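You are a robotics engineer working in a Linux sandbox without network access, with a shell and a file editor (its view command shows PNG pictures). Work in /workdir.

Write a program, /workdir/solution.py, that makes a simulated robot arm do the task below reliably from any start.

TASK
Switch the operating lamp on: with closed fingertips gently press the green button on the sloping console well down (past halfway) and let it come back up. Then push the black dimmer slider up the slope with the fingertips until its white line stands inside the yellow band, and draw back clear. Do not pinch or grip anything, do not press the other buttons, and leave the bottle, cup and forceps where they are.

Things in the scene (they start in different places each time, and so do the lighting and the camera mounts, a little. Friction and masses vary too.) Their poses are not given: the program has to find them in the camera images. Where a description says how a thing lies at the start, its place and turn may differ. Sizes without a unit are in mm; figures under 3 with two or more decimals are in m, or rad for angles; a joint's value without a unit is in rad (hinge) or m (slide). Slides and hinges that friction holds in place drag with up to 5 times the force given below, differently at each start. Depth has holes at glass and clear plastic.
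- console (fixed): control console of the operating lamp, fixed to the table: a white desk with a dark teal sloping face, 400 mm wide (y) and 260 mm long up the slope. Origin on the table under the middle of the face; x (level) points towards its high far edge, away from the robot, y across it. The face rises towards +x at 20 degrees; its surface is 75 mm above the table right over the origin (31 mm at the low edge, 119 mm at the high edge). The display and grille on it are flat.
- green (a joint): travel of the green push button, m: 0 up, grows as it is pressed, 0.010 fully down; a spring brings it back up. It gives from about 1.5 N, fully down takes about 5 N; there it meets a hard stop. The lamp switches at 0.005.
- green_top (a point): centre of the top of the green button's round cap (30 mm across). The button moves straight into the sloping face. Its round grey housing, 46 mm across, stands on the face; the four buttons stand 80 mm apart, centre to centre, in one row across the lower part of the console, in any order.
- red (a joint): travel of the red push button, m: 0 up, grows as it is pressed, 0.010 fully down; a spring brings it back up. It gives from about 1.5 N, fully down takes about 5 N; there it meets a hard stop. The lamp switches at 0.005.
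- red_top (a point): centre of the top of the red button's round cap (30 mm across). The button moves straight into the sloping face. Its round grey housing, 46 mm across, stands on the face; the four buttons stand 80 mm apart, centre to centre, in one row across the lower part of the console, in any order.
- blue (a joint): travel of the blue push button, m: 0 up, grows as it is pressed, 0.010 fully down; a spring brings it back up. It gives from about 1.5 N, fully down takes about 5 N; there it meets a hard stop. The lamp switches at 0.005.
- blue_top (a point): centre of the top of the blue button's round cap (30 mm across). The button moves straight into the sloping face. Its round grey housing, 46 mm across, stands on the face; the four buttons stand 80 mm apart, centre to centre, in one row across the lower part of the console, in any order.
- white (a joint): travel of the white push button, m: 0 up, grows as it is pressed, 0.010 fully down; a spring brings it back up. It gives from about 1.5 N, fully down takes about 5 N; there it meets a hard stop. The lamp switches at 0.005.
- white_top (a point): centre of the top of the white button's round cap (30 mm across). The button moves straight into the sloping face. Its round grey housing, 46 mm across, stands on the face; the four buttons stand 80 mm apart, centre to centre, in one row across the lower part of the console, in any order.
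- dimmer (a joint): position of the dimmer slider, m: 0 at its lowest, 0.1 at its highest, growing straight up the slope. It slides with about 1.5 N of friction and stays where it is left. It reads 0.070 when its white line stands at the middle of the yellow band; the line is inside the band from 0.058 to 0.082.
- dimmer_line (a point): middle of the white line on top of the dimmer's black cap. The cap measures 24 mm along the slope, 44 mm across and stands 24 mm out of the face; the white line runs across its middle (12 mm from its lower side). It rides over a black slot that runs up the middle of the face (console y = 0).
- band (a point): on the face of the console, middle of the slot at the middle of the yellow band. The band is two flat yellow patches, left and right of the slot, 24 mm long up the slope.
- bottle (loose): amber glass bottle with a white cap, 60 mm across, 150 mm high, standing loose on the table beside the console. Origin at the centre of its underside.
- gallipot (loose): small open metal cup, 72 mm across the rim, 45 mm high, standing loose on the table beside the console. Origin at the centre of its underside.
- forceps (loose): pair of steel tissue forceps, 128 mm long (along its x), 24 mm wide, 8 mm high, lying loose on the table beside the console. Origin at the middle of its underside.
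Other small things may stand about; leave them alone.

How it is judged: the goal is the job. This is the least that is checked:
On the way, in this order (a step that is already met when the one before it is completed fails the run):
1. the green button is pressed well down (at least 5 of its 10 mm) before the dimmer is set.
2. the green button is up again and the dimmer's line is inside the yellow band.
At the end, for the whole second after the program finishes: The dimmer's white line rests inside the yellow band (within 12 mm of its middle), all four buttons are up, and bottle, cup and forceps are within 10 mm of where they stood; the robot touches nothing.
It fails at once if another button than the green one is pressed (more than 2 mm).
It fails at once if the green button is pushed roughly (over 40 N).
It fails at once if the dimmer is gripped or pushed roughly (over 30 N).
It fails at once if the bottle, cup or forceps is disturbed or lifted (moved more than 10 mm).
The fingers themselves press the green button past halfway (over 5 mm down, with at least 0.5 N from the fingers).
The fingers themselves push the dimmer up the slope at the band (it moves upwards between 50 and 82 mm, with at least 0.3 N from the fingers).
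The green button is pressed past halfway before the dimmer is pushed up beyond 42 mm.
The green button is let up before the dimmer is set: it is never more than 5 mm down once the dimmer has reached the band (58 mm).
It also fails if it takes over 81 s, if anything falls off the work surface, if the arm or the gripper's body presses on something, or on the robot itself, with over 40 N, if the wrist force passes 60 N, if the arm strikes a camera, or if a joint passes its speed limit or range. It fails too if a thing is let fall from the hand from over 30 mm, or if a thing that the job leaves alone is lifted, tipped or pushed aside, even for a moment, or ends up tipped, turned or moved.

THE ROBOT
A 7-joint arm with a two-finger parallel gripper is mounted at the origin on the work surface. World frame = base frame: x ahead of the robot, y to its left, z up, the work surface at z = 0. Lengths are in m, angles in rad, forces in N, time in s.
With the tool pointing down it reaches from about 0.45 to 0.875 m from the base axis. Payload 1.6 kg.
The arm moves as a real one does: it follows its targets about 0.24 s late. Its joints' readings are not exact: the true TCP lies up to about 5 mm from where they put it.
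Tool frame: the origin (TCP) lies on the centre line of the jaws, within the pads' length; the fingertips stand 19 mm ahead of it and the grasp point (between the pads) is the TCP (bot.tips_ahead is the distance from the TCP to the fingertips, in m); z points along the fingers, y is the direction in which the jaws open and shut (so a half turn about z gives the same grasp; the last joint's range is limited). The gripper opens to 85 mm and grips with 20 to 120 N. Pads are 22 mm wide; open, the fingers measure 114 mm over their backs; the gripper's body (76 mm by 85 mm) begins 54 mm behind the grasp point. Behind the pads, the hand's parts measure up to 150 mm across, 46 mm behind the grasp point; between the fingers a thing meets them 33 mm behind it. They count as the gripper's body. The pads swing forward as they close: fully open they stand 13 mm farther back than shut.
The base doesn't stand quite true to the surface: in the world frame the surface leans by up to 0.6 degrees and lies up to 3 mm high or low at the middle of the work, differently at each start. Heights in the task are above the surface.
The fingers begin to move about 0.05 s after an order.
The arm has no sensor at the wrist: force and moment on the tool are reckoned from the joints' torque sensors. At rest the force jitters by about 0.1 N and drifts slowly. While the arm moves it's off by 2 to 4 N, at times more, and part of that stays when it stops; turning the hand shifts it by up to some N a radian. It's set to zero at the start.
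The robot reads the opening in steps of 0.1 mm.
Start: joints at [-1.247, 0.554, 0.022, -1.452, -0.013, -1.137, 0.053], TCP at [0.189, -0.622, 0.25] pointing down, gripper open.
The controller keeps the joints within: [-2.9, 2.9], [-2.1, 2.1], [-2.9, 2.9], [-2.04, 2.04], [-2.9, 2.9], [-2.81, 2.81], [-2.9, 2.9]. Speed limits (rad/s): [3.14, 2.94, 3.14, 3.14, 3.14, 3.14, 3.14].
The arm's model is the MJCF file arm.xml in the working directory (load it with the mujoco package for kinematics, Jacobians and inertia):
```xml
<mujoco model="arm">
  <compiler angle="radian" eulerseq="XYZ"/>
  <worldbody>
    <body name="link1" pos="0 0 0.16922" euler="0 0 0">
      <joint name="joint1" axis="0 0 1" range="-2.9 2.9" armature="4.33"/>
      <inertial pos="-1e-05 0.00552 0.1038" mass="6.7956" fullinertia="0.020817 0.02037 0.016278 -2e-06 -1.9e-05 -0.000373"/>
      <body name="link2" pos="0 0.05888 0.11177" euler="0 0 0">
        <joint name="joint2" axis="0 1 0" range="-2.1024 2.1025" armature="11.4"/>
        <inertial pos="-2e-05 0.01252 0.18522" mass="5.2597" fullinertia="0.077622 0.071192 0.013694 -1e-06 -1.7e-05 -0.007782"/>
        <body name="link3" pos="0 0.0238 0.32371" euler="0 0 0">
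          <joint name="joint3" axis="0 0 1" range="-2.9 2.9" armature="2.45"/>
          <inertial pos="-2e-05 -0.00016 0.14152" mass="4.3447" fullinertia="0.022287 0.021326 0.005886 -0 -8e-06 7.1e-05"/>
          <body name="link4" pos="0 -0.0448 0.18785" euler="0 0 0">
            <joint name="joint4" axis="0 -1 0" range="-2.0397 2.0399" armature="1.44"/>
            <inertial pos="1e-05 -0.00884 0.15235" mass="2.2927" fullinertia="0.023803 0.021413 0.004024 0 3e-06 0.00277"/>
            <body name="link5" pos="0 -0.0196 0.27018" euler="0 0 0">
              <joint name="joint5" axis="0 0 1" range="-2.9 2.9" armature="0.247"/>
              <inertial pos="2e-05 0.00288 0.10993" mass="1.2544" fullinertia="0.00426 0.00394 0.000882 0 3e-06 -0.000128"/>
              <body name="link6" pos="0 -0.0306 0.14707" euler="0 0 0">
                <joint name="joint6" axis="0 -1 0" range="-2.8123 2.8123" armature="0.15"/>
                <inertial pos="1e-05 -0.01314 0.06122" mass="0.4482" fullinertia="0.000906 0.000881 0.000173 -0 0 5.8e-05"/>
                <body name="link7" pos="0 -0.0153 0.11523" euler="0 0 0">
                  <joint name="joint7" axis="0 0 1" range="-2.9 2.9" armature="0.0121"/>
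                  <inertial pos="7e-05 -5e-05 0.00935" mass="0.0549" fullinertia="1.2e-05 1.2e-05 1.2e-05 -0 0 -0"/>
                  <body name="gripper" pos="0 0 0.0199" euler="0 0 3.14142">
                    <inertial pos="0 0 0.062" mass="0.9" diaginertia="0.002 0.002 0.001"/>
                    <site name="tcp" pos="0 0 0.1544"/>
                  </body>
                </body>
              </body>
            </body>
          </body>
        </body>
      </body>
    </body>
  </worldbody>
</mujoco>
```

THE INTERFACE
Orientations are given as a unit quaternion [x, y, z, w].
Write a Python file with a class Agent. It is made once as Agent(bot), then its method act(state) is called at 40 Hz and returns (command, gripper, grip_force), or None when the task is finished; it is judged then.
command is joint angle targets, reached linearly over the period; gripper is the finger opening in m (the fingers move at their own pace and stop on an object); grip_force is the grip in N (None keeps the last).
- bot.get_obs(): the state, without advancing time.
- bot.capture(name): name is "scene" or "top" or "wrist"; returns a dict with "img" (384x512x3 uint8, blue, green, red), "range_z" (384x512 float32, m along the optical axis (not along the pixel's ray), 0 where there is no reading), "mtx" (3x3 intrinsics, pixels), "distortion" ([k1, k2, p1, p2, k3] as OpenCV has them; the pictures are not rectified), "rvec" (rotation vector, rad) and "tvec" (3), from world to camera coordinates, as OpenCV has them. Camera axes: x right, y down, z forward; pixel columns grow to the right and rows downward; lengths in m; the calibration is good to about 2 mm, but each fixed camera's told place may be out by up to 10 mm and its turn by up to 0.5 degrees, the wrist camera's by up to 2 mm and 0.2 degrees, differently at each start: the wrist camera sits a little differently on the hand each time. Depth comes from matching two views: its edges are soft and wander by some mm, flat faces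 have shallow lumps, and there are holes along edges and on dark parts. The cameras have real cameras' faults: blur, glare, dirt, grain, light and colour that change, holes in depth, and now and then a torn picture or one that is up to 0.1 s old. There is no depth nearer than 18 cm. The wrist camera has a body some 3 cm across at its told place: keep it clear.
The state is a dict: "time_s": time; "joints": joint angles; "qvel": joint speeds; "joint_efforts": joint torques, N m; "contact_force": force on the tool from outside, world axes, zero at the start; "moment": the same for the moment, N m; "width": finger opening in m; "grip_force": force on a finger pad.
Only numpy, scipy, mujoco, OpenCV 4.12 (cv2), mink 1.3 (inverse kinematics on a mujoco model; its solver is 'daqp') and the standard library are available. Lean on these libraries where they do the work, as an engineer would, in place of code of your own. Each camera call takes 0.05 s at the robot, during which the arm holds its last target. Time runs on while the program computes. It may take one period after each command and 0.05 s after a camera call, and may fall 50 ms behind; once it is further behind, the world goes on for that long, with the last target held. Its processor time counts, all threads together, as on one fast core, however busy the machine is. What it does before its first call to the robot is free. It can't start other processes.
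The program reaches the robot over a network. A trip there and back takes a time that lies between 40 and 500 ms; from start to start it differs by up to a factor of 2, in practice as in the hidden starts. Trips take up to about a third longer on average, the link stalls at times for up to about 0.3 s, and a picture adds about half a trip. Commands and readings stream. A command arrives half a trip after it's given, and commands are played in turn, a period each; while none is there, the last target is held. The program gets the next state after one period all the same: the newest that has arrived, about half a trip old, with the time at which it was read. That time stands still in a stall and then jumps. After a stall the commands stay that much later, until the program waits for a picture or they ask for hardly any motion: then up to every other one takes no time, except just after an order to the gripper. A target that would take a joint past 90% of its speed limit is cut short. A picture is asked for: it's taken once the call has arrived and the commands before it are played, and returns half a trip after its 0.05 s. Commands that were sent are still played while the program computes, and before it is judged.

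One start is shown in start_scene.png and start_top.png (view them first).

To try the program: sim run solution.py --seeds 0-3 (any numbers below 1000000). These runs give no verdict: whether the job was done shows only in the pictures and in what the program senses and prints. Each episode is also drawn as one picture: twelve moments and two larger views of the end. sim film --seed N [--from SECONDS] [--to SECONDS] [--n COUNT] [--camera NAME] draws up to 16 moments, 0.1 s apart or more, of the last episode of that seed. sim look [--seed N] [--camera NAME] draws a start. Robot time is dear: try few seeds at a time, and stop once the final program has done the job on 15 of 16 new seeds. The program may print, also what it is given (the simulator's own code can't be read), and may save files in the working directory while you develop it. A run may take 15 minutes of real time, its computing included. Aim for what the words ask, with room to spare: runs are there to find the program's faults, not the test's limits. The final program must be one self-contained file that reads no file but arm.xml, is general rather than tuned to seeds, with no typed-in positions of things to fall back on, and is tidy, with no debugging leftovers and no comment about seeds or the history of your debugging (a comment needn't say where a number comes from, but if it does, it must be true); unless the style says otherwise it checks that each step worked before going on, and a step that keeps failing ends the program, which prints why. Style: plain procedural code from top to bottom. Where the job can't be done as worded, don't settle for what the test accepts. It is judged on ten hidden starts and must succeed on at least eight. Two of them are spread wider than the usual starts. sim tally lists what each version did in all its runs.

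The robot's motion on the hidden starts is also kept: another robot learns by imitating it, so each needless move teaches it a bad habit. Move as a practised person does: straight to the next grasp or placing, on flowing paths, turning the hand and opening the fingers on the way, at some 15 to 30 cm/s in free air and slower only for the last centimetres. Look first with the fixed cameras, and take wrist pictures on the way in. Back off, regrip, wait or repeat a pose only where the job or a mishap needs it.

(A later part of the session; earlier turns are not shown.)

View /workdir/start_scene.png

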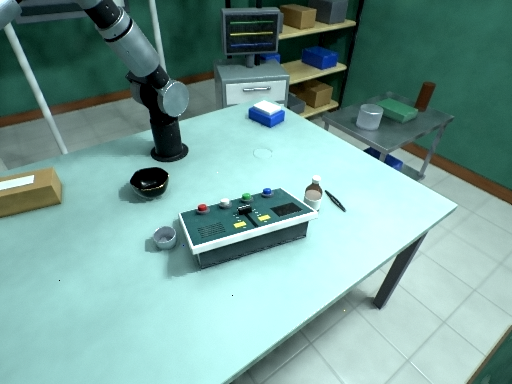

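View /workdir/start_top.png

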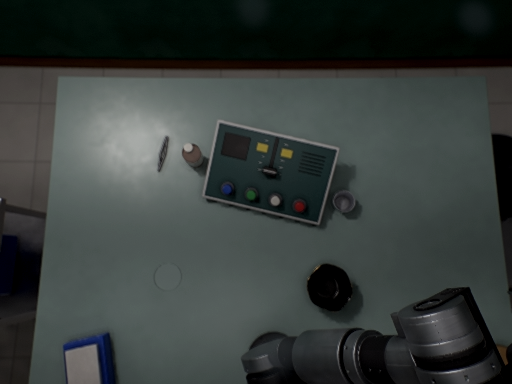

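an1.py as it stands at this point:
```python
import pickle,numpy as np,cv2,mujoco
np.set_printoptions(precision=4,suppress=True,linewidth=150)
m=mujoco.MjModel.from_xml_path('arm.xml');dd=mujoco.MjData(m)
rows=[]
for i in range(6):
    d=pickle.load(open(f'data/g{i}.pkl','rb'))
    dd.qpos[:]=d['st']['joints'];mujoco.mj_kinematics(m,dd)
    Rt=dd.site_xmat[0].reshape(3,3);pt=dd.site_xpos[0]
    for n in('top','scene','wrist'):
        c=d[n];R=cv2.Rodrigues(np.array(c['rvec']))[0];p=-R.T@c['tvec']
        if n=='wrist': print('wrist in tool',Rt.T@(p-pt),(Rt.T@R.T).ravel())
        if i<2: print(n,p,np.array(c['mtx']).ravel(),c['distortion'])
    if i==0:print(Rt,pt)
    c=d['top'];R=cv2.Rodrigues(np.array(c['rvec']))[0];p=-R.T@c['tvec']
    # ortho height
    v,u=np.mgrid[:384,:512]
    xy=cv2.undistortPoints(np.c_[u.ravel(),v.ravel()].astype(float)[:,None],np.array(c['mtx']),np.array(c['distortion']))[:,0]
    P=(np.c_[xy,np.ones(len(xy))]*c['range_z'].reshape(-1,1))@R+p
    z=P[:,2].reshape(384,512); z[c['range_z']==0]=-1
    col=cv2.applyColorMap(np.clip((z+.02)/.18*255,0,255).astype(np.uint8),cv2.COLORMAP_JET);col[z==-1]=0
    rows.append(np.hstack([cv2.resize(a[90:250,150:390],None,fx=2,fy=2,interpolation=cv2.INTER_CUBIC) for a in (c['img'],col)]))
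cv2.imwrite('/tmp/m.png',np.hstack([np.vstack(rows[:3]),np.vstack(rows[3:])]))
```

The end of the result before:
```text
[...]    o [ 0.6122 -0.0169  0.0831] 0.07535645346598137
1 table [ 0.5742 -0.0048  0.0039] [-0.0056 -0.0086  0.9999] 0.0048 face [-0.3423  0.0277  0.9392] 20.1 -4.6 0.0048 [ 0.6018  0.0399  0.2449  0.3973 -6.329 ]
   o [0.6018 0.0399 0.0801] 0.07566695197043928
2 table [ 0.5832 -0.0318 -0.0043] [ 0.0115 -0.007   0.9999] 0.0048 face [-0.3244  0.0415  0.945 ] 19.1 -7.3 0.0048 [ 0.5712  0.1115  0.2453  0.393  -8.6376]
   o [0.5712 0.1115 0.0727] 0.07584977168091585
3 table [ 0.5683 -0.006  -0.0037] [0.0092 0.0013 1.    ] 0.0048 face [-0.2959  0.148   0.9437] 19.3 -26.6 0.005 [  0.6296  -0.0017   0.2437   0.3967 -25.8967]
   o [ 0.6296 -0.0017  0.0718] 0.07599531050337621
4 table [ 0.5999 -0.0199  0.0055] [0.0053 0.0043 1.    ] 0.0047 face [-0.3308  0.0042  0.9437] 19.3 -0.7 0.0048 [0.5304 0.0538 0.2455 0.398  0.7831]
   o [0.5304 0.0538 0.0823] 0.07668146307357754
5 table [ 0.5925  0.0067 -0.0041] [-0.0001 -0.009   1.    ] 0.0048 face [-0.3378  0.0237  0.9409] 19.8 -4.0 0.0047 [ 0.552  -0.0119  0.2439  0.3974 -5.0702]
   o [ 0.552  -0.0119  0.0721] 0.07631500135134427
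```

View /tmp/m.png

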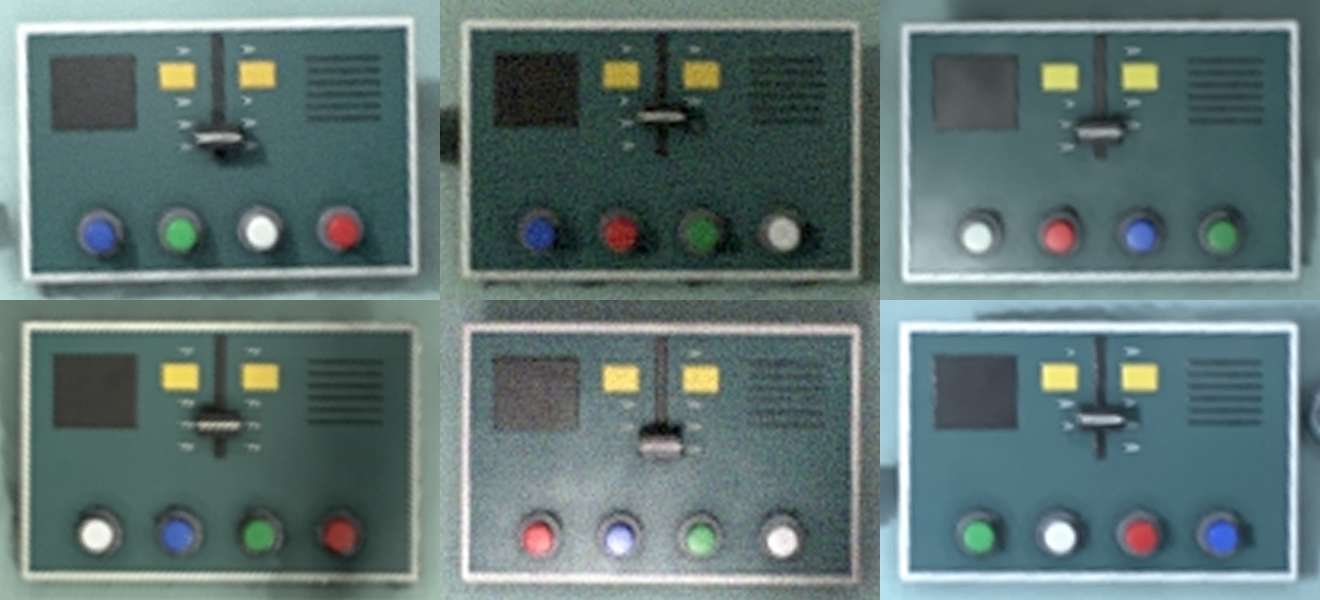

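```bash
cd /workdir; cat > solution.py <<'E'
"""Press the console's green button, then push its dimmer into the yellow band.

Places on the console are given in the face frame: origin at the middle of the
sloping face, x up the slope, y across it, z out of the face.
"""
from collections import namedtuple

import cv2
import mink
import mujoco
import numpy as np
from scipy import ndimage
from scipy.spatial.transform import Rotation

PERIOD = 0.025
TRIES = 3

# Console, m and rad.
SLOPE = np.radians(20)
FACE_LENGTH, FACE_WIDTH = 0.26, 0.40
BUTTON_YS = np.array([-0.12, -0.04, 0.04, 0.12])
BUTTON_RADIUS = 0.015
BUTTON_HEIGHT = 0.020
PATCH_Y = 0.04
DIMMER_HEIGHT, DIMMER_HALF_LENGTH = 0.024, 0.012
DIMMER_AT_BAND = 0.070

# Hand and motion, m, rad and m/s.
PAD_HALF_WIDTH = 0.011
ELBOW_LIMIT = 2.0
LOOK_HEIGHT = 0.11
TRAVEL_SPEED, NEAR_SPEED = 0.28, 0.16

Face = namedtuple("Face", "origin axes")
Hand = namedtuple("Hand", "axes edge")


class StepFailed(Exception):
    """A step of the job did not work; the message says why."""


# ---------------------------------------------------------------- geometry

def to_world(face, points):
    return face.origin + np.asarray(points) @ face.axes.T


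def to_face(face, points):
    return (np.asarray(points) - face.origin) @ face.axes


def fit_plane(points):
    """Centre and upward normal of the plane that most of the points lie on."""
    if len(points) < 500:
        raise StepFailed("too few depth readings")
    keep = np.ones(len(points), bool)
    for _ in range(6):
        centre = points[keep].mean(axis=0)
        normal = np.linalg.eigh(np.cov(points[keep].T))[1][:, 0]
        gap = np.abs((points - centre) @ normal)
        keep = gap < 3.5 * np.median(gap)
    return centre, normal * np.sign(normal[2])


def axes_from(normal, across):
    uphill = np.cross(across, normal)
    uphill /= np.linalg.norm(uphill)
    return np.column_stack([uphill, np.cross(normal, uphill), normal])


# ------------------------------------------------------------------ vision

def point_cloud(shot):
    """World point of each pixel; NaN where there is no depth."""
    depth = np.where(shot["range_z"] > 0, shot["range_z"], np.nan)
    rows, cols = np.indices(depth.shape, dtype=np.float32)
    rays = cv2.undistortPoints(np.dstack([cols, rows]).reshape(-1, 1, 2),
                               np.asarray(shot["mtx"]), np.asarray(shot["distortion"]))
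    seen = np.dstack([rays.reshape(*depth.shape, 2), np.ones(depth.shape)]) * depth[..., None]
    return (seen - np.ravel(shot["tvec"])) @ cv2.Rodrigues(np.asarray(shot["rvec"]))[0]


def grid(low, high):
    return np.arange(round(low * 1000), round(high * 1000) + 1) / 1000


def rectify(shot, face, xs, ys, height):
    """The picture on the grid xs by ys, at a height over the face."""
    x, y = np.meshgrid(xs, ys, indexing="ij")
    points = to_world(face, np.dstack([x, y, np.full_like(x, height)])).reshape(-1, 3)
    pixels = cv2.projectPoints(points, np.asarray(shot["rvec"]), np.asarray(shot["tvec"]),
                               np.asarray(shot["mtx"]), np.asarray(shot["distortion"]))[0]
    pixels = pixels.reshape(*x.shape, 2).astype(np.float32)
    return cv2.remap(shot["img"].astype(np.float32), pixels, None, cv2.INTER_LINEAR,
                     borderMode=cv2.BORDER_REPLICATE)


def disc_mean(image, inner, outer):
    """Mean over a ring around each cell of a 1 mm grid; radii in mm."""
    radius = np.hypot(*np.mgrid[-outer:outer + 1, -outer:outer + 1])
    ring = ((radius >= inner) & (radius <= outer)).astype(np.float32)
    return cv2.filter2D(image, -1, ring / ring.sum())


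def greenness(colour):
    blue, green, red = np.moveaxis(np.log(colour + 10), -1, 0)
    return green - (red + blue) / 2


def find_face(shot):
    """The face frame: the raised, sloping rectangle of the right size."""
    cloud = point_cloud(shot)
    ahead = (cloud[..., 0] > 0.2) & (cloud[..., 0] < 1.0) & (np.abs(cloud[..., 1]) < 0.6)
    table, up = fit_plane(cloud[ahead & (np.abs(cloud[..., 2]) < 0.025)][::5])
    height = (cloud - table) @ up
    raised = ndimage.binary_closing(ahead & (height > 0.018) & (height < 0.14))
    labels, _ = ndimage.label(ndimage.binary_opening(raised, iterations=3))
    for label in np.argsort(-np.bincount(labels.ravel())[1:])[:3] + 1:
        centre, normal = fit_plane(cloud[(labels == label) & ahead])
        if abs(np.arccos(normal @ up) - SLOPE) > 0.07:
            continue
        face = Face(centre, axes_from(normal, np.cross(normal, up)))
        local = to_face(face, cloud)
        flat = ndimage.binary_closing(raised & (np.abs(local[..., 2]) < 0.012), iterations=2)
        parts, _ = ndimage.label(ndimage.binary_opening(flat, iterations=5))
        part = np.argmax(np.bincount(parts[labels == label], minlength=2)[1:]) + 1
        body = ndimage.binary_dilation(parts == part, iterations=2) & raised
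        outline = local[body & (np.abs(local[..., 2]) < 0.008)][:, :2].astype(np.float32)
        middle, size, turn = cv2.minAreaRect(outline)
        if np.abs(np.sort(size) - [FACE_LENGTH, FACE_WIDTH]).max() < 0.025:
            turn = Rotation.from_euler("z", (turn + 45) % 90 - 45, degrees=True)
            return Face(to_world(face, [*middle, 0]), face.axes @ turn.as_matrix())
    raise StepFailed("the console is not in the picture")


def find_buttons(shot, face):
    """Places (x, y) and colours of the four button caps."""
    xs, ys = grid(-0.125, -0.02), grid(-0.17, 0.17)
    image = rectify(shot, face, xs, ys, BUTTON_HEIGHT)
    inside = disc_mean(image, 0, 13)
    contrast = np.linalg.norm(inside - disc_mean(image, 17, 22), axis=2)
    places, colours = [], []
    for y in BUTTON_YS:
        near = np.where((np.abs(ys - y) < 0.02) & (xs[:, None] > -0.11), contrast, 0)
        row, col = np.unravel_index(np.argmax(near), near.shape)
        places.append([xs[row], ys[col]])
        colours.append(inside[row, col])
    return np.array(places), np.array(colours)


def find_band(shot, face):
    """Middle (x, y) of the pair of yellow patches."""
    xs, ys = grid(0.0, 0.125), grid(-0.09, 0.09)
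    blue, green, red = np.moveaxis(np.log(rectify(shot, face, xs, ys, 0) + 10), -1, 0)
    patches = ((np.abs(np.abs(grid(-0.06, 0.06)) - PATCH_Y) <= 0.017)
               & (np.abs(grid(-0.02, 0.02)) <= 0.012)[:, None]).astype(np.float32)
    match = cv2.matchTemplate(red + green - 1.5 * blue, patches, cv2.TM_CCOEFF_NORMED)
    _, score, _, (col, row) = cv2.minMaxLoc(match)
    if score < 0.6:
        raise StepFailed("the yellow band is not in the picture")
    return np.array([xs[row + 20], ys[col + 60]])


def survey(shot):
    """Face frame, green button's top and band's middle, from a fixed camera."""
    face = find_face(shot)
    places, colours = find_buttons(shot, face)
    lean = np.polyfit(places[:, 1], places[:, 0], 1)[0]
    turn = Rotation.from_euler("z", -np.arctan(lean)).as_matrix()
    places = places @ turn[:2, :2]
    row = np.column_stack([np.full(4, places[:, 0].mean()), BUTTON_YS + places[:, 1].mean()])
    if np.abs(places - row).max() > 0.006:
        raise StepFailed("the four buttons are not seen in a row")
    face = Face(face.origin, face.axes @ turn)
    green = greenness(colours)
    second, first = np.argsort(green)[-2:]
    if green[first] - green[second] < 0.1:
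        raise StepFailed("no button is clearly the green one")
    return face, np.append(row[first], BUTTON_HEIGHT), np.append(find_band(shot, face), 0)


# ------------------------------------------------------------------ motion

def load_arm():
    return mink.Configuration(mujoco.MjModel.from_xml_path("arm.xml"))


def tcp_pose(arm, joints):
    arm.update(np.asarray(joints))
    pose = arm.get_transform_frame_to_world("tcp", "site")
    return pose.translation(), pose.rotation().as_matrix()


def edge_position(arm, hand, joints):
    position, axes = tcp_pose(arm, joints)
    return position + axes @ hand.edge


def solve_ik(arm, hand, point, joints, steps):
    """Joints near the given ones that put the fingertips' leading edge at the point."""
    reach = mink.FrameTask("tcp", "site", position_cost=1.0, orientation_cost=0.5)
    reach.set_target(mink.SE3.from_rotation_and_translation(
        mink.SO3.from_matrix(hand.axes), point - hand.axes @ hand.edge))
    elbow_up = mink.PostureTask(arm.model, cost=[0, 0, 0.3, 0, 0, 0, 0])
    elbow_up.set_target(np.where(np.arange(7) == 2, joints[2], 0))
    arm.update(np.asarray(joints))
    for _ in range(steps):
        speed = mink.solve_ik(arm, [reach, elbow_up], 1.0, "daqp", damping=1e-6)
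        arm.integrate_inplace(speed * min(1, 0.3 / (np.abs(speed).max() + 1e-9)), 1.0)
    return arm.q


def choose_hand(arm, face, button, joints, tips_ahead):
    """The hand points down, square to the console, or leans as far as the elbow needs."""
    yaw = np.arctan2(face.axes[1, 0], face.axes[0, 0])
    point = to_world(face, button - [0.01, 0, 0.015])
    for lean in np.radians(np.arange(0, 25, 2)):
        axes = Rotation.from_euler("ZYX", [yaw, lean, np.pi]).as_matrix()
        hand = Hand(axes, np.array([PAD_HALF_WIDTH, 0, tips_ahead]))
        joints = solve_ik(arm, hand, point, joints, 15 if lean == 0 else 4)
        miss = np.linalg.norm(edge_position(arm, hand, joints) - point)
        if abs(joints[3]) < ELBOW_LIMIT and miss < 0.001:
            return hand
    raise StepFailed("the green button is out of reach")


def flowing(points, seconds, blend):
    """Samples, a period apart, through the points, with corners and ends rounded off."""
    times = np.concatenate([[0], np.cumsum(seconds)])
    window = np.hanning(round(blend / PERIOD) + 2)[1:-1]
    clock = np.arange(1 - len(window), times[-1] / PERIOD + len(window)) * PERIOD
    return np.column_stack([
        np.convolve(np.interp(clock, times, values), window / window.sum(), "valid")
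        for values in np.transpose(points)])


def send(robot, joints):
    robot.target = joints
    yield joints, 0.0, 20.0


def swing(robot, hand, point):
    """Swing the arm round to a point in free air."""
    goal = solve_ik(robot.arm, hand, point, robot.target, 20)
    way = [tcp_pose(robot.arm, q)[0] for q in np.linspace(robot.target, goal, 10)]
    length = np.linalg.norm(np.diff(way, axis=0), axis=1).sum()
    for joints in flowing([robot.target, goal], [length / TRAVEL_SPEED], 0.6):
        yield from send(robot, joints)


def glide(robot, hand, face, legs):
    """Lead the fingertips' edge through (place on the face, speed) legs without stopping."""
    points = [edge_position(robot.arm, hand, robot.target)]
    points += [to_world(face, place) for place, _ in legs]
    seconds = np.linalg.norm(np.diff(points, axis=0), axis=1) / [speed for _, speed in legs]
    for point in flowing(points, seconds, 0.3):
        yield from send(robot, solve_ik(robot.arm, hand, point, robot.target, 2))


def settle(robot):
    """Hold the target until the readings show the arm at rest on it."""
    for _ in range(round(3 / PERIOD)):
        there = np.abs(robot.state["joints"] - robot.target).max() < 0.005
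        if there and np.abs(robot.state["qvel"]).max() < 0.01:
            return
        yield from send(robot, robot.target)
E
cat > probe_tail.py <<'E'

import pickle, os, time
def job(r):
    shot=r.cap('top'); face,button,band=survey(shot)
    hand=choose_hand(r.arm,face,button,r.target,r.bot.tips_ahead)
    r.D.update(face=tuple(face),button=button,band=band,hand=tuple(hand))
    yield from swing(r,hand,to_world(face,button)+[0,0,LOOK_HEIGHT])
    r.mark('swung'); yield from settle(r); r.mark('settled')
    shot=r.cap('wrist')
    loc=to_face(face,point_cloud(shot)).reshape(-1,3)
    c,n=fit_plane(loc[(abs(loc[:,2])<.03)&(abs(loc[:,0])<.11)&(abs(loc[:,1])<.18)][::7])
    z0=c[2]-(n[:2]@(button[:2]-c[:2]))/n[2]
    xs,ys=grid(button[0]-.05,button[0]+.05),grid(button[1]-.05,button[1]+.05)
    g=greenness(rectify(shot,face,xs,ys,z0+.017)); m=disc_mean(g,0,15)-disc_mean(g,17,22)
    i,j=np.unravel_index(m.argmax(),m.shape); b=np.array([xs[i],ys[j],0])
    b[2]=np.median(loc[np.linalg.norm(loc[:,:2]-b[:2],axis=1)<.009,2])
    print('button',button,b,'z0',z0,'h',b[2]-z0,n); r.D['b']=b
    yield from glide(r,hand,face,[(b+[0,0,.03],NEAR_SPEED),(b+[0,0,.012],.06),(b-[0,0,.006],.012)])
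    yield from settle(r); r.mark('six')
    d=.006
    while d<.015:
        f=r.state['contact_force']@face.axes[:,2]
        if f>13: break
        d+=.001
        yield from glide(r,hand,face,[(b-[0,0,d],.01)])
        for _ in range(25): yield from send(r,r.target)
    r.mark('deep')
    band=band+b-button; band[2]=z0
    x1=band[0]-.012-.014*np.tan(np.arccos(-hand.axes[:,2]@face.axes[:,2]))
    x0=x1-.07-.012
    yield from glide(r,hand,face,[(b+[0,0,.02],.06),([x0-.005,band[1],z0+.035],NEAR_SPEED),([x0,band[1],z0+.01],.08),([x1,band[1],z0+.01],.05)])
    yield from settle(r); r.mark('pushed')
    yield from glide(r,hand,face,[([x1-.01,band[1],z0+.02],.08),([x1+.01,band[1],z0+.11],NEAR_SPEED)])
    yield from settle(r); r.cap('wrist'); r.cap('top')
class Agent:
    def __init__(s,bot):
        s.bot=bot;s.arm=load_arm();s.steps=job(s);s.target=None;s.D=dict(log=[],shots=[],marks=[])
    def cap(s,n):
        c=s.bot.capture(n);s.D['shots'].append((n,c,s.bot.get_obs()));return c
    def mark(s,n): s.D['marks'].append((n,len(s.D['log'])))
    def act(s,st):
        s.state=st
        if s.target is None:s.target=st['joints']
        o=next(s.steps,None); s.D['log'].append((st,s.target))
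        if o is None:
            f=f'data/p{os.getpid()}_{np.random.default_rng().integers(1e6)}.pkl';pickle.dump(s.D,open(f,'wb'));print(f)
        return o
E
cat > t1.py <<'E'
from solution import *
import pickle,time
np.set_printoptions(precision=4,suppress=True,linewidth=150)
arm=load_arm()
for i in range(6):
    d=pickle.load(open(f'data/g{i}.pkl','rb'));t=time.process_time()
    face,b,band=survey(d['top']);t1=time.process_time()
    q0=d['st']['joints'];h=choose_hand(arm,face,b,q0,.019)
    q=solve_ik(arm,h,to_world(face,b)+[0,0,LOOK_HEIGHT],q0,20)
    print(b,band,to_world(face,b),np.degrees(np.arccos(-h.axes[2,2])).round(),q,round(t1-t,3),round(time.process_time()-t1,3))
    print('   ',np.array([edge_position(arm,h,x)[2] for x in np.linspace(q0,q,8)]))
    try: f2,b2,band2=survey(d['scene']);print('   scene',to_world(f2,b2)-to_world(face,b))
    except StepFailed as e: print('   scene',e)
E
python3 t1.py
```

```text
Traceback (most recent call last):
  File "/workdir/t1.py", line 7, in <module>
    face,b,band=survey(d['top']);t1=time.process_time()
                ~~~~~~^^^^^^^^^^
  File "/workdir/solution.py", line 173, in survey
    raise StepFailed("the four buttons are not seen in a row")
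solution.StepFailed: the four buttons are not seen in a row
```

```bash
cd /workdir; cat > t2.py <<'E'
from solution import *
import pickle,time
np.set_printoptions(precision=4,suppress=True,linewidth=150)
out=[]
for i in range(6):
    d=pickle.load(open(f'data/g{i}.pkl','rb'));s=d['top']
    f=find_face(s);p,c=find_buttons(s,f);print(p.ravel(),greenness(c))
    out.append(rectify(s,f,grid(-.15,.15),grid(-.22,.22),.02))
cv2.imwrite('/tmp/m.png',np.vstack([np.hstack(out[:3]),np.hstack(out[3:])]))
E
python3 t2.py
```

```text
[-0.076 -0.12  -0.077 -0.04  -0.1    0.021 -0.101  0.1  ] [-0.4618  0.0244  0.1761  0.1485]
[-0.078 -0.121 -0.099 -0.06  -0.079  0.04  -0.079  0.121] [ 0.0346  0.2674 -0.4459 -0.1364]
[-0.081 -0.121 -0.081 -0.04  -0.082  0.04  -0.081  0.12 ] [ 0.4232 -0.1044 -0.2903  0.0415]
[-0.081 -0.12  -0.08  -0.039 -0.08   0.041 -0.079  0.121] [-0.3396  0.5351 -0.0881  0.0251]
[-0.084 -0.119 -0.086 -0.039 -0.085  0.041 -0.083  0.121] [-0.0149  0.2379 -0.0561 -0.2495]
[-0.079 -0.12  -0.079 -0.039 -0.08   0.041 -0.081  0.121] [-0.1372 -0.4795  0.0154  0.4777]
[ WARN:0@0.892] global loadsave.cpp:1063 imwrite_ Unsupported depth image for selected encoder is fallbacked to CV_8U.
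```

```bash
cd /workdir; python3 - <<'E'
s=open('solution.py').read()
s=s.replace("contrast = np.linalg.norm(inside - disc_mean(image, 17, 22), axis=2)","contrast = (inside - disc_mean(image, 16, 21)).max(axis=2)")
s=s.replace("(np.abs(ys - y) < 0.02) & (xs[:, None] > -0.11)","(np.abs(ys - y) < 0.02) & (xs[:, None] > -0.105)")
open('solution.py','w').write(s)
E
python3 t2.py; python3 t1.py
```

```text
[-0.076 -0.121 -0.077 -0.04  -0.079  0.04  -0.081  0.121] [-0.4625  0.0244  0.5449 -0.1188]
[-0.078 -0.122 -0.079 -0.041 -0.08   0.04  -0.079  0.121] [ 0.0355  0.5956 -0.4335 -0.1364]
[-0.08  -0.121 -0.08  -0.04  -0.081  0.04  -0.081  0.12 ] [ 0.4313 -0.1058 -0.296   0.0415]
[-0.081 -0.12  -0.08  -0.039 -0.08   0.041 -0.079  0.121] [-0.3396  0.5351 -0.0881  0.0251]
[-0.085 -0.119 -0.085 -0.04  -0.084  0.041 -0.083  0.121] [-0.015   0.249  -0.0589 -0.2495]
[-0.079 -0.12  -0.08  -0.039 -0.08   0.041 -0.081  0.121] [-0.1372 -0.474   0.0154  0.4777]
[-0.0782  0.0416  0.02  ] [0.077 0.001 0.   ] [0.5337 0.032  0.0733] 0.0 [ 0.0984  0.3924  0.0225 -1.8552 -0.011  -0.8941  0.2118] 0.152 0.007
    [0.2312 0.2244 0.2175 0.2106 0.2037 0.1969 0.1901 0.1833]
   scene the four buttons are not seen in a row
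[-0.079  -0.0401  0.02  ] [ 0.078 -0.001  0.   ] [0.5147 0.0086 0.0705] 2.0 [ 0.0531  0.3811  0.0225 -1.8804 -0.0026 -0.9145  0.1842] 0.066 0.007
    [0.2312 0.2239 0.2166 0.2093 0.2021 0.1948 0.1876 0.1805]
   scene the four buttons are not seen in a row
[-0.0805 -0.1198  0.02  ] [0.076 0.001 0.   ] [0.4698 0.0056 0.0636] 10.0 [ 0.0348  0.3904  0.0225 -1.8928  0.032  -1.0295  0.19  ] 0.067 0.01
    [0.2312 0.2221 0.2132 0.2047 0.1964 0.1884 0.1808 0.1736]
   scene too few depth readings
[-0.08   -0.0398  0.02  ] [0.076 0.    0.   ] [ 0.5364 -0.0002  0.0635] 0.0 [ 0.0441  0.4095  0.0225 -1.8579 -0.0117 -0.8743  0.5282] 0.067 0.006
    [0.2309 0.2223 0.2139 0.2056 0.1973 0.1892 0.1813 0.1735]
   scene the four buttons are not seen in a row
[-0.0843 -0.04    0.02  ] [0.074 0.    0.   ] [0.4427 0.0131 0.0729] 14.0 [ 0.0641  0.3747  0.0225 -1.9026  0.0114 -1.1081  0.0701] 0.068 0.011
    [0.2309 0.2228 0.2151 0.2078 0.2009 0.1945 0.1885 0.1829]
   scene the four buttons are not seen in a row
[-0.08    0.1213  0.02  ] [0.076 0.001 0.   ] [0.4781 0.116  0.0635] 6.0 [ 0.261   0.3876  0.0225 -1.8899  0.0362 -0.962   0.3519] 0.067 0.008
    [0.2309 0.2222 0.2137 0.2053 0.1971 0.189  0.1812 0.1735]
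   scene the four buttons are not seen in a row
[ WARN:0@0.854] global loadsave.cpp:1063 imwrite_ Unsupported depth image for selected encoder is fallbacked to CV_8U.
```

```bash
cd /workdir; cat solution.py probe_tail.py > probe.py; sim run probe.py --seeds 4-6
```

```text
seed 4: ran (18.14 s, 0.09 s of it while the program computed)
  peaks (forces smoothed over 0.04 s; joint_speed as a share of its limit): {'wrist_N': 17.09, 'joint_speed': 0.15}
  printed:
    button [-0.08000337 -0.03984801  0.02      ] [-0.069      -0.038       0.02915183] z0 0.0034118234833517033 h 0.025740010017406025 [-0.01343884 -0.0033147   0.9999042 ]
    data/p2410_899249.pkl
seed 5: ran (21.44 s, 0.11 s of it while the program computed)
  peaks (forces smoothed over 0.04 s; joint_speed as a share of its limit): {'wrist_N': 18.24, 'joint_speed': 0.15}
  printed:
    button [-0.07999216  0.12134796  0.02      ] [-0.073       0.119       0.02794692] z0 0.0022677097484103985 h 0.025679210339114963 [-0.00973139 -0.00238034  0.99994982]
    data/p2411_55069.pkl
seed 6: ran (21.75 s, 0.11 s of it while the program computed)
  peaks (forces smoothed over 0.04 s; joint_speed as a share of its limit): {'wrist_N': 14.17, 'joint_speed': 0.16}
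  printed:
    button [-0.08425334 -0.0399873   0.02      ] [-0.082      -0.038       0.02312509] z0 -0.0023373809475893117 h 0.02546247234196116 [-0.01157722 -0.00378914  0.9999258 ]
    data/p2409_512234.pkl
seed 4 drawn, picture: /workdir/pics/film_9_4.png
seed 5 drawn, picture: /workdir/pics/film_9_5.png
seed 6 drawn, picture: /workdir/pics/film_9_6.png
3 run
```

```bash
cd /workdir; python3 -c "import matplotlib; print(matplotlib.__version__)"; cat > an3.py <<'E'
from solution import *
import pickle,sys
import matplotlib; matplotlib.use('Agg'); import matplotlib.pyplot as plt
arm=load_arm();fs=sys.argv[1:]
fig,ax=plt.subplots(len(fs),3,figsize=(20,4.2*len(fs)),squeeze=False);ims=[]
for a,f in zip(ax,fs):
    D=pickle.load(open(f,'rb'));face=Face(*D['face']);hand=Hand(*D['hand']);b=D['b']
    t=np.array([s['time_s'] for s,_ in D['log']])
    P=np.array([to_face(face,edge_position(arm,hand,s['joints']))-b for s,_ in D['log']])*1e3
    C=np.array([to_face(face,edge_position(arm,hand,q))-b for s,q in D['log']])*1e3
    F=np.array([s['contact_force']@face.axes for s,_ in D['log']])
    mk=dict(D['marks']);print({k:t[v] for k,v in mk.items()})
    k=slice(mk['settled'],None)
    a[0].plot(t[k],P[k,2],t[k],C[k,2],t[k],F[k]);a[0].set_ylim(-20,25);a[0].grid()
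    k=slice(mk['settled'],mk['deep']+40)
    a[1].plot(-P[k,2],F[k],'.-');a[1].set_xlim(-20,15);a[1].grid()
    k=slice(mk['deep'],None);a[2].plot(P[k,0],P[k,2],C[k,0],C[k,2],P[k,0],F[k]);a[2].set_ylim(-25,30);a[2].grid()
    ims.append(np.hstack([c['img'] for n,c,_ in D['shots'][1:]]))
plt.tight_layout();plt.savefig('/tmp/p.png',dpi=90);cv2.imwrite('/tmp/m.png',np.vstack(ims))
E
python3 an3.py data/p2410* data/p2411* data/p2409*
```

View /workdir/pics/film_9_6.png

View /tmp/p.png

View /tmp/m.png

```text
Traceback (most recent call last):
  File "<string>", line 1, in <module>
    import matplotlib; print(matplotlib.__version__)
    ^^^^^^^^^^^^^^^^^
ModuleNotFoundError: No module named 'matplotlib'
Traceback (most recent call last):
  File "/workdir/an3.py", line 3, in <module>
    import matplotlib; matplotlib.use('Agg'); import matplotlib.pyplot as plt
    ^^^^^^^^^^^^^^^^^
ModuleNotFoundError: No module named 'matplotlib'
```

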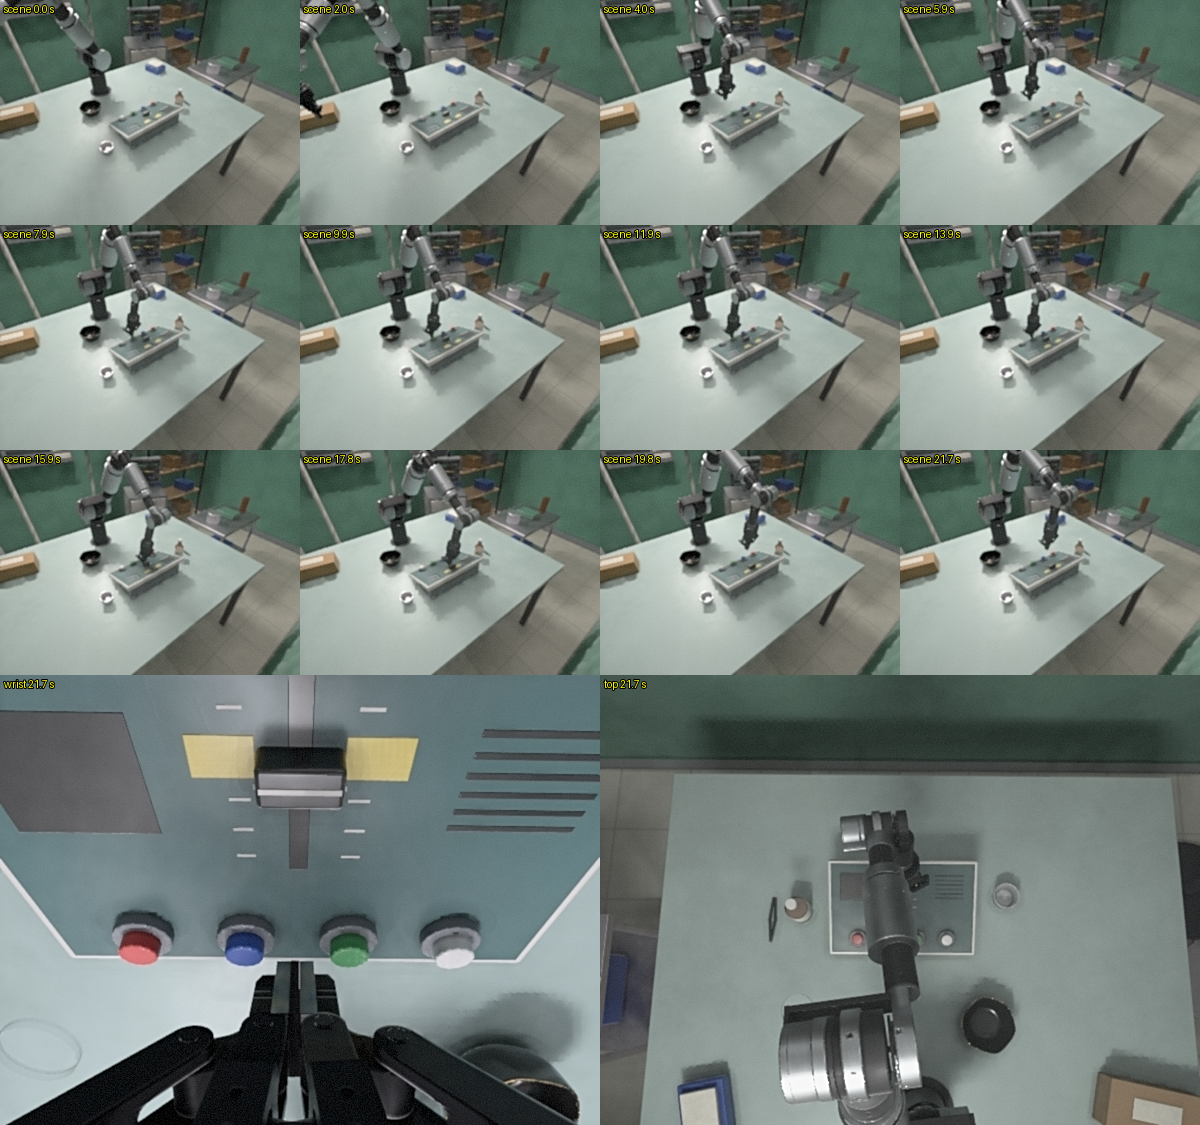

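```text
The path /tmp/p.png does not exist. Please provide a valid path.
```

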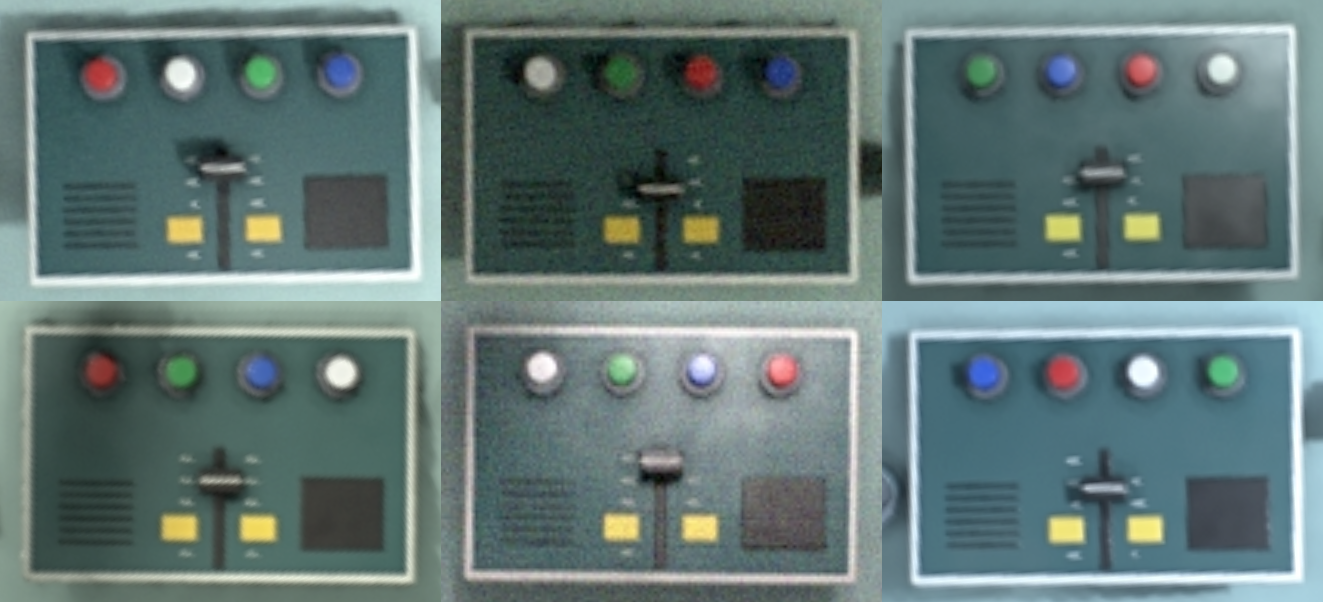

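```bash
cd /workdir; cat > an3.py <<'E'
from solution import *
import pickle,sys
COL=[(0,0,220),(0,160,0),(220,0,0),(0,0,0),(160,160,160),(200,0,200)]
def plot(series,xl,yl,dx,dy,W=620,H=380):
    im=np.full((H,W,3),255,np.uint8);X=lambda x:(np.asarray(x)-xl[0])/(xl[1]-xl[0])*W;Y=lambda y:H-(np.asarray(y)-yl[0])/(yl[1]-yl[0])*H
    for x in np.arange(np.ceil(xl[0]/dx)*dx,xl[1],dx): cv2.line(im,(int(X(x)),0),(int(X(x)),H),(225,)*3);cv2.putText(im,f'{x:g}',(int(X(x)),H-4),0,.35,0)
    for y in np.arange(np.ceil(yl[0]/dy)*dy,yl[1],dy): cv2.line(im,(0,int(Y(y))),(W,int(Y(y))),(225,)*3);cv2.putText(im,f'{y:g}',(2,int(Y(y))),0,.35,0)
    for (x,y),c in zip(series,COL): cv2.polylines(im,[np.c_[X(x),Y(y)].astype(np.int32)],False,c,1,cv2.LINE_AA)
    cv2.rectangle(im,(0,0),(W-1,H-1),0);return im
if __name__=='__main__':
  arm=load_arm();fs=sys.argv[1:];ims=[];rows=[]
  for f in fs:
    D=pickle.load(open(f,'rb'));face=Face(*D['face']);hand=Hand(*D['hand']);b=D['b']
    t=np.array([s['time_s'] for s,_ in D['log']])
    P=np.array([to_face(face,edge_position(arm,hand,s['joints']))-b for s,_ in D['log']])*1e3
    C=np.array([to_face(face,edge_position(arm,hand,q))-b for s,q in D['log']])*1e3
    F=np.array([s['contact_force']@face.axes for s,_ in D['log']])
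    mk=dict(D['marks']);print({k:t[v] for k,v in mk.items()})
    k=slice(mk['settled'],None)
    a=plot([(t[k],F[k,i]) for i in range(3)]+[(t[k],P[k,2]),(t[k],C[k,2])],(t[mk['swung']],t[-1]),(-18,22),1,5)
    k=slice(mk['settled'],mk['deep'])
    b_=plot([(-P[k,2],F[k,i]) for i in range(3)]+[(-P[k,2],P[k,0]),(-P[k,2],P[k,2]-C[k,2])],(-20,14),(-6,16),2,2)
    k=slice(mk['deep'],None);c=plot([(P[k,0],F[k,i]) for i in range(3)]+[(P[k,0],P[k,2]),(C[k,0],C[k,2])],(-10,160),(-25,30),10,5)
    rows.append(np.hstack([a,b_,c]))
    ims.append(np.hstack([c['img'] for n,c,_ in D['shots'][1:]]))
  cv2.imwrite('/tmp/p.png',np.vstack(rows));cv2.imwrite('/tmp/m.png',np.vstack(ims))
E
python3 an3.py data/p2410* data/p2411* data/p2409*
```

View /tmp/p.png

View /tmp/m.png

```text
{'swung': np.float64(3.8083), 'settled': np.float64(4.4417), 'six': np.float64(7.925), 'deep': np.float64(9.9167), 'pushed': np.float64(13.7833)}
{'swung': np.float64(4.3583), 'settled': np.float64(5.1917), 'six': np.float64(9.15), 'deep': np.float64(12.225), 'pushed': np.float64(16.6083)}
{'swung': np.float64(3.7333), 'settled': np.float64(4.525), 'six': np.float64(8.1333), 'deep': np.float64(13.4083), 'pushed': np.float64(17.3833)}
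```

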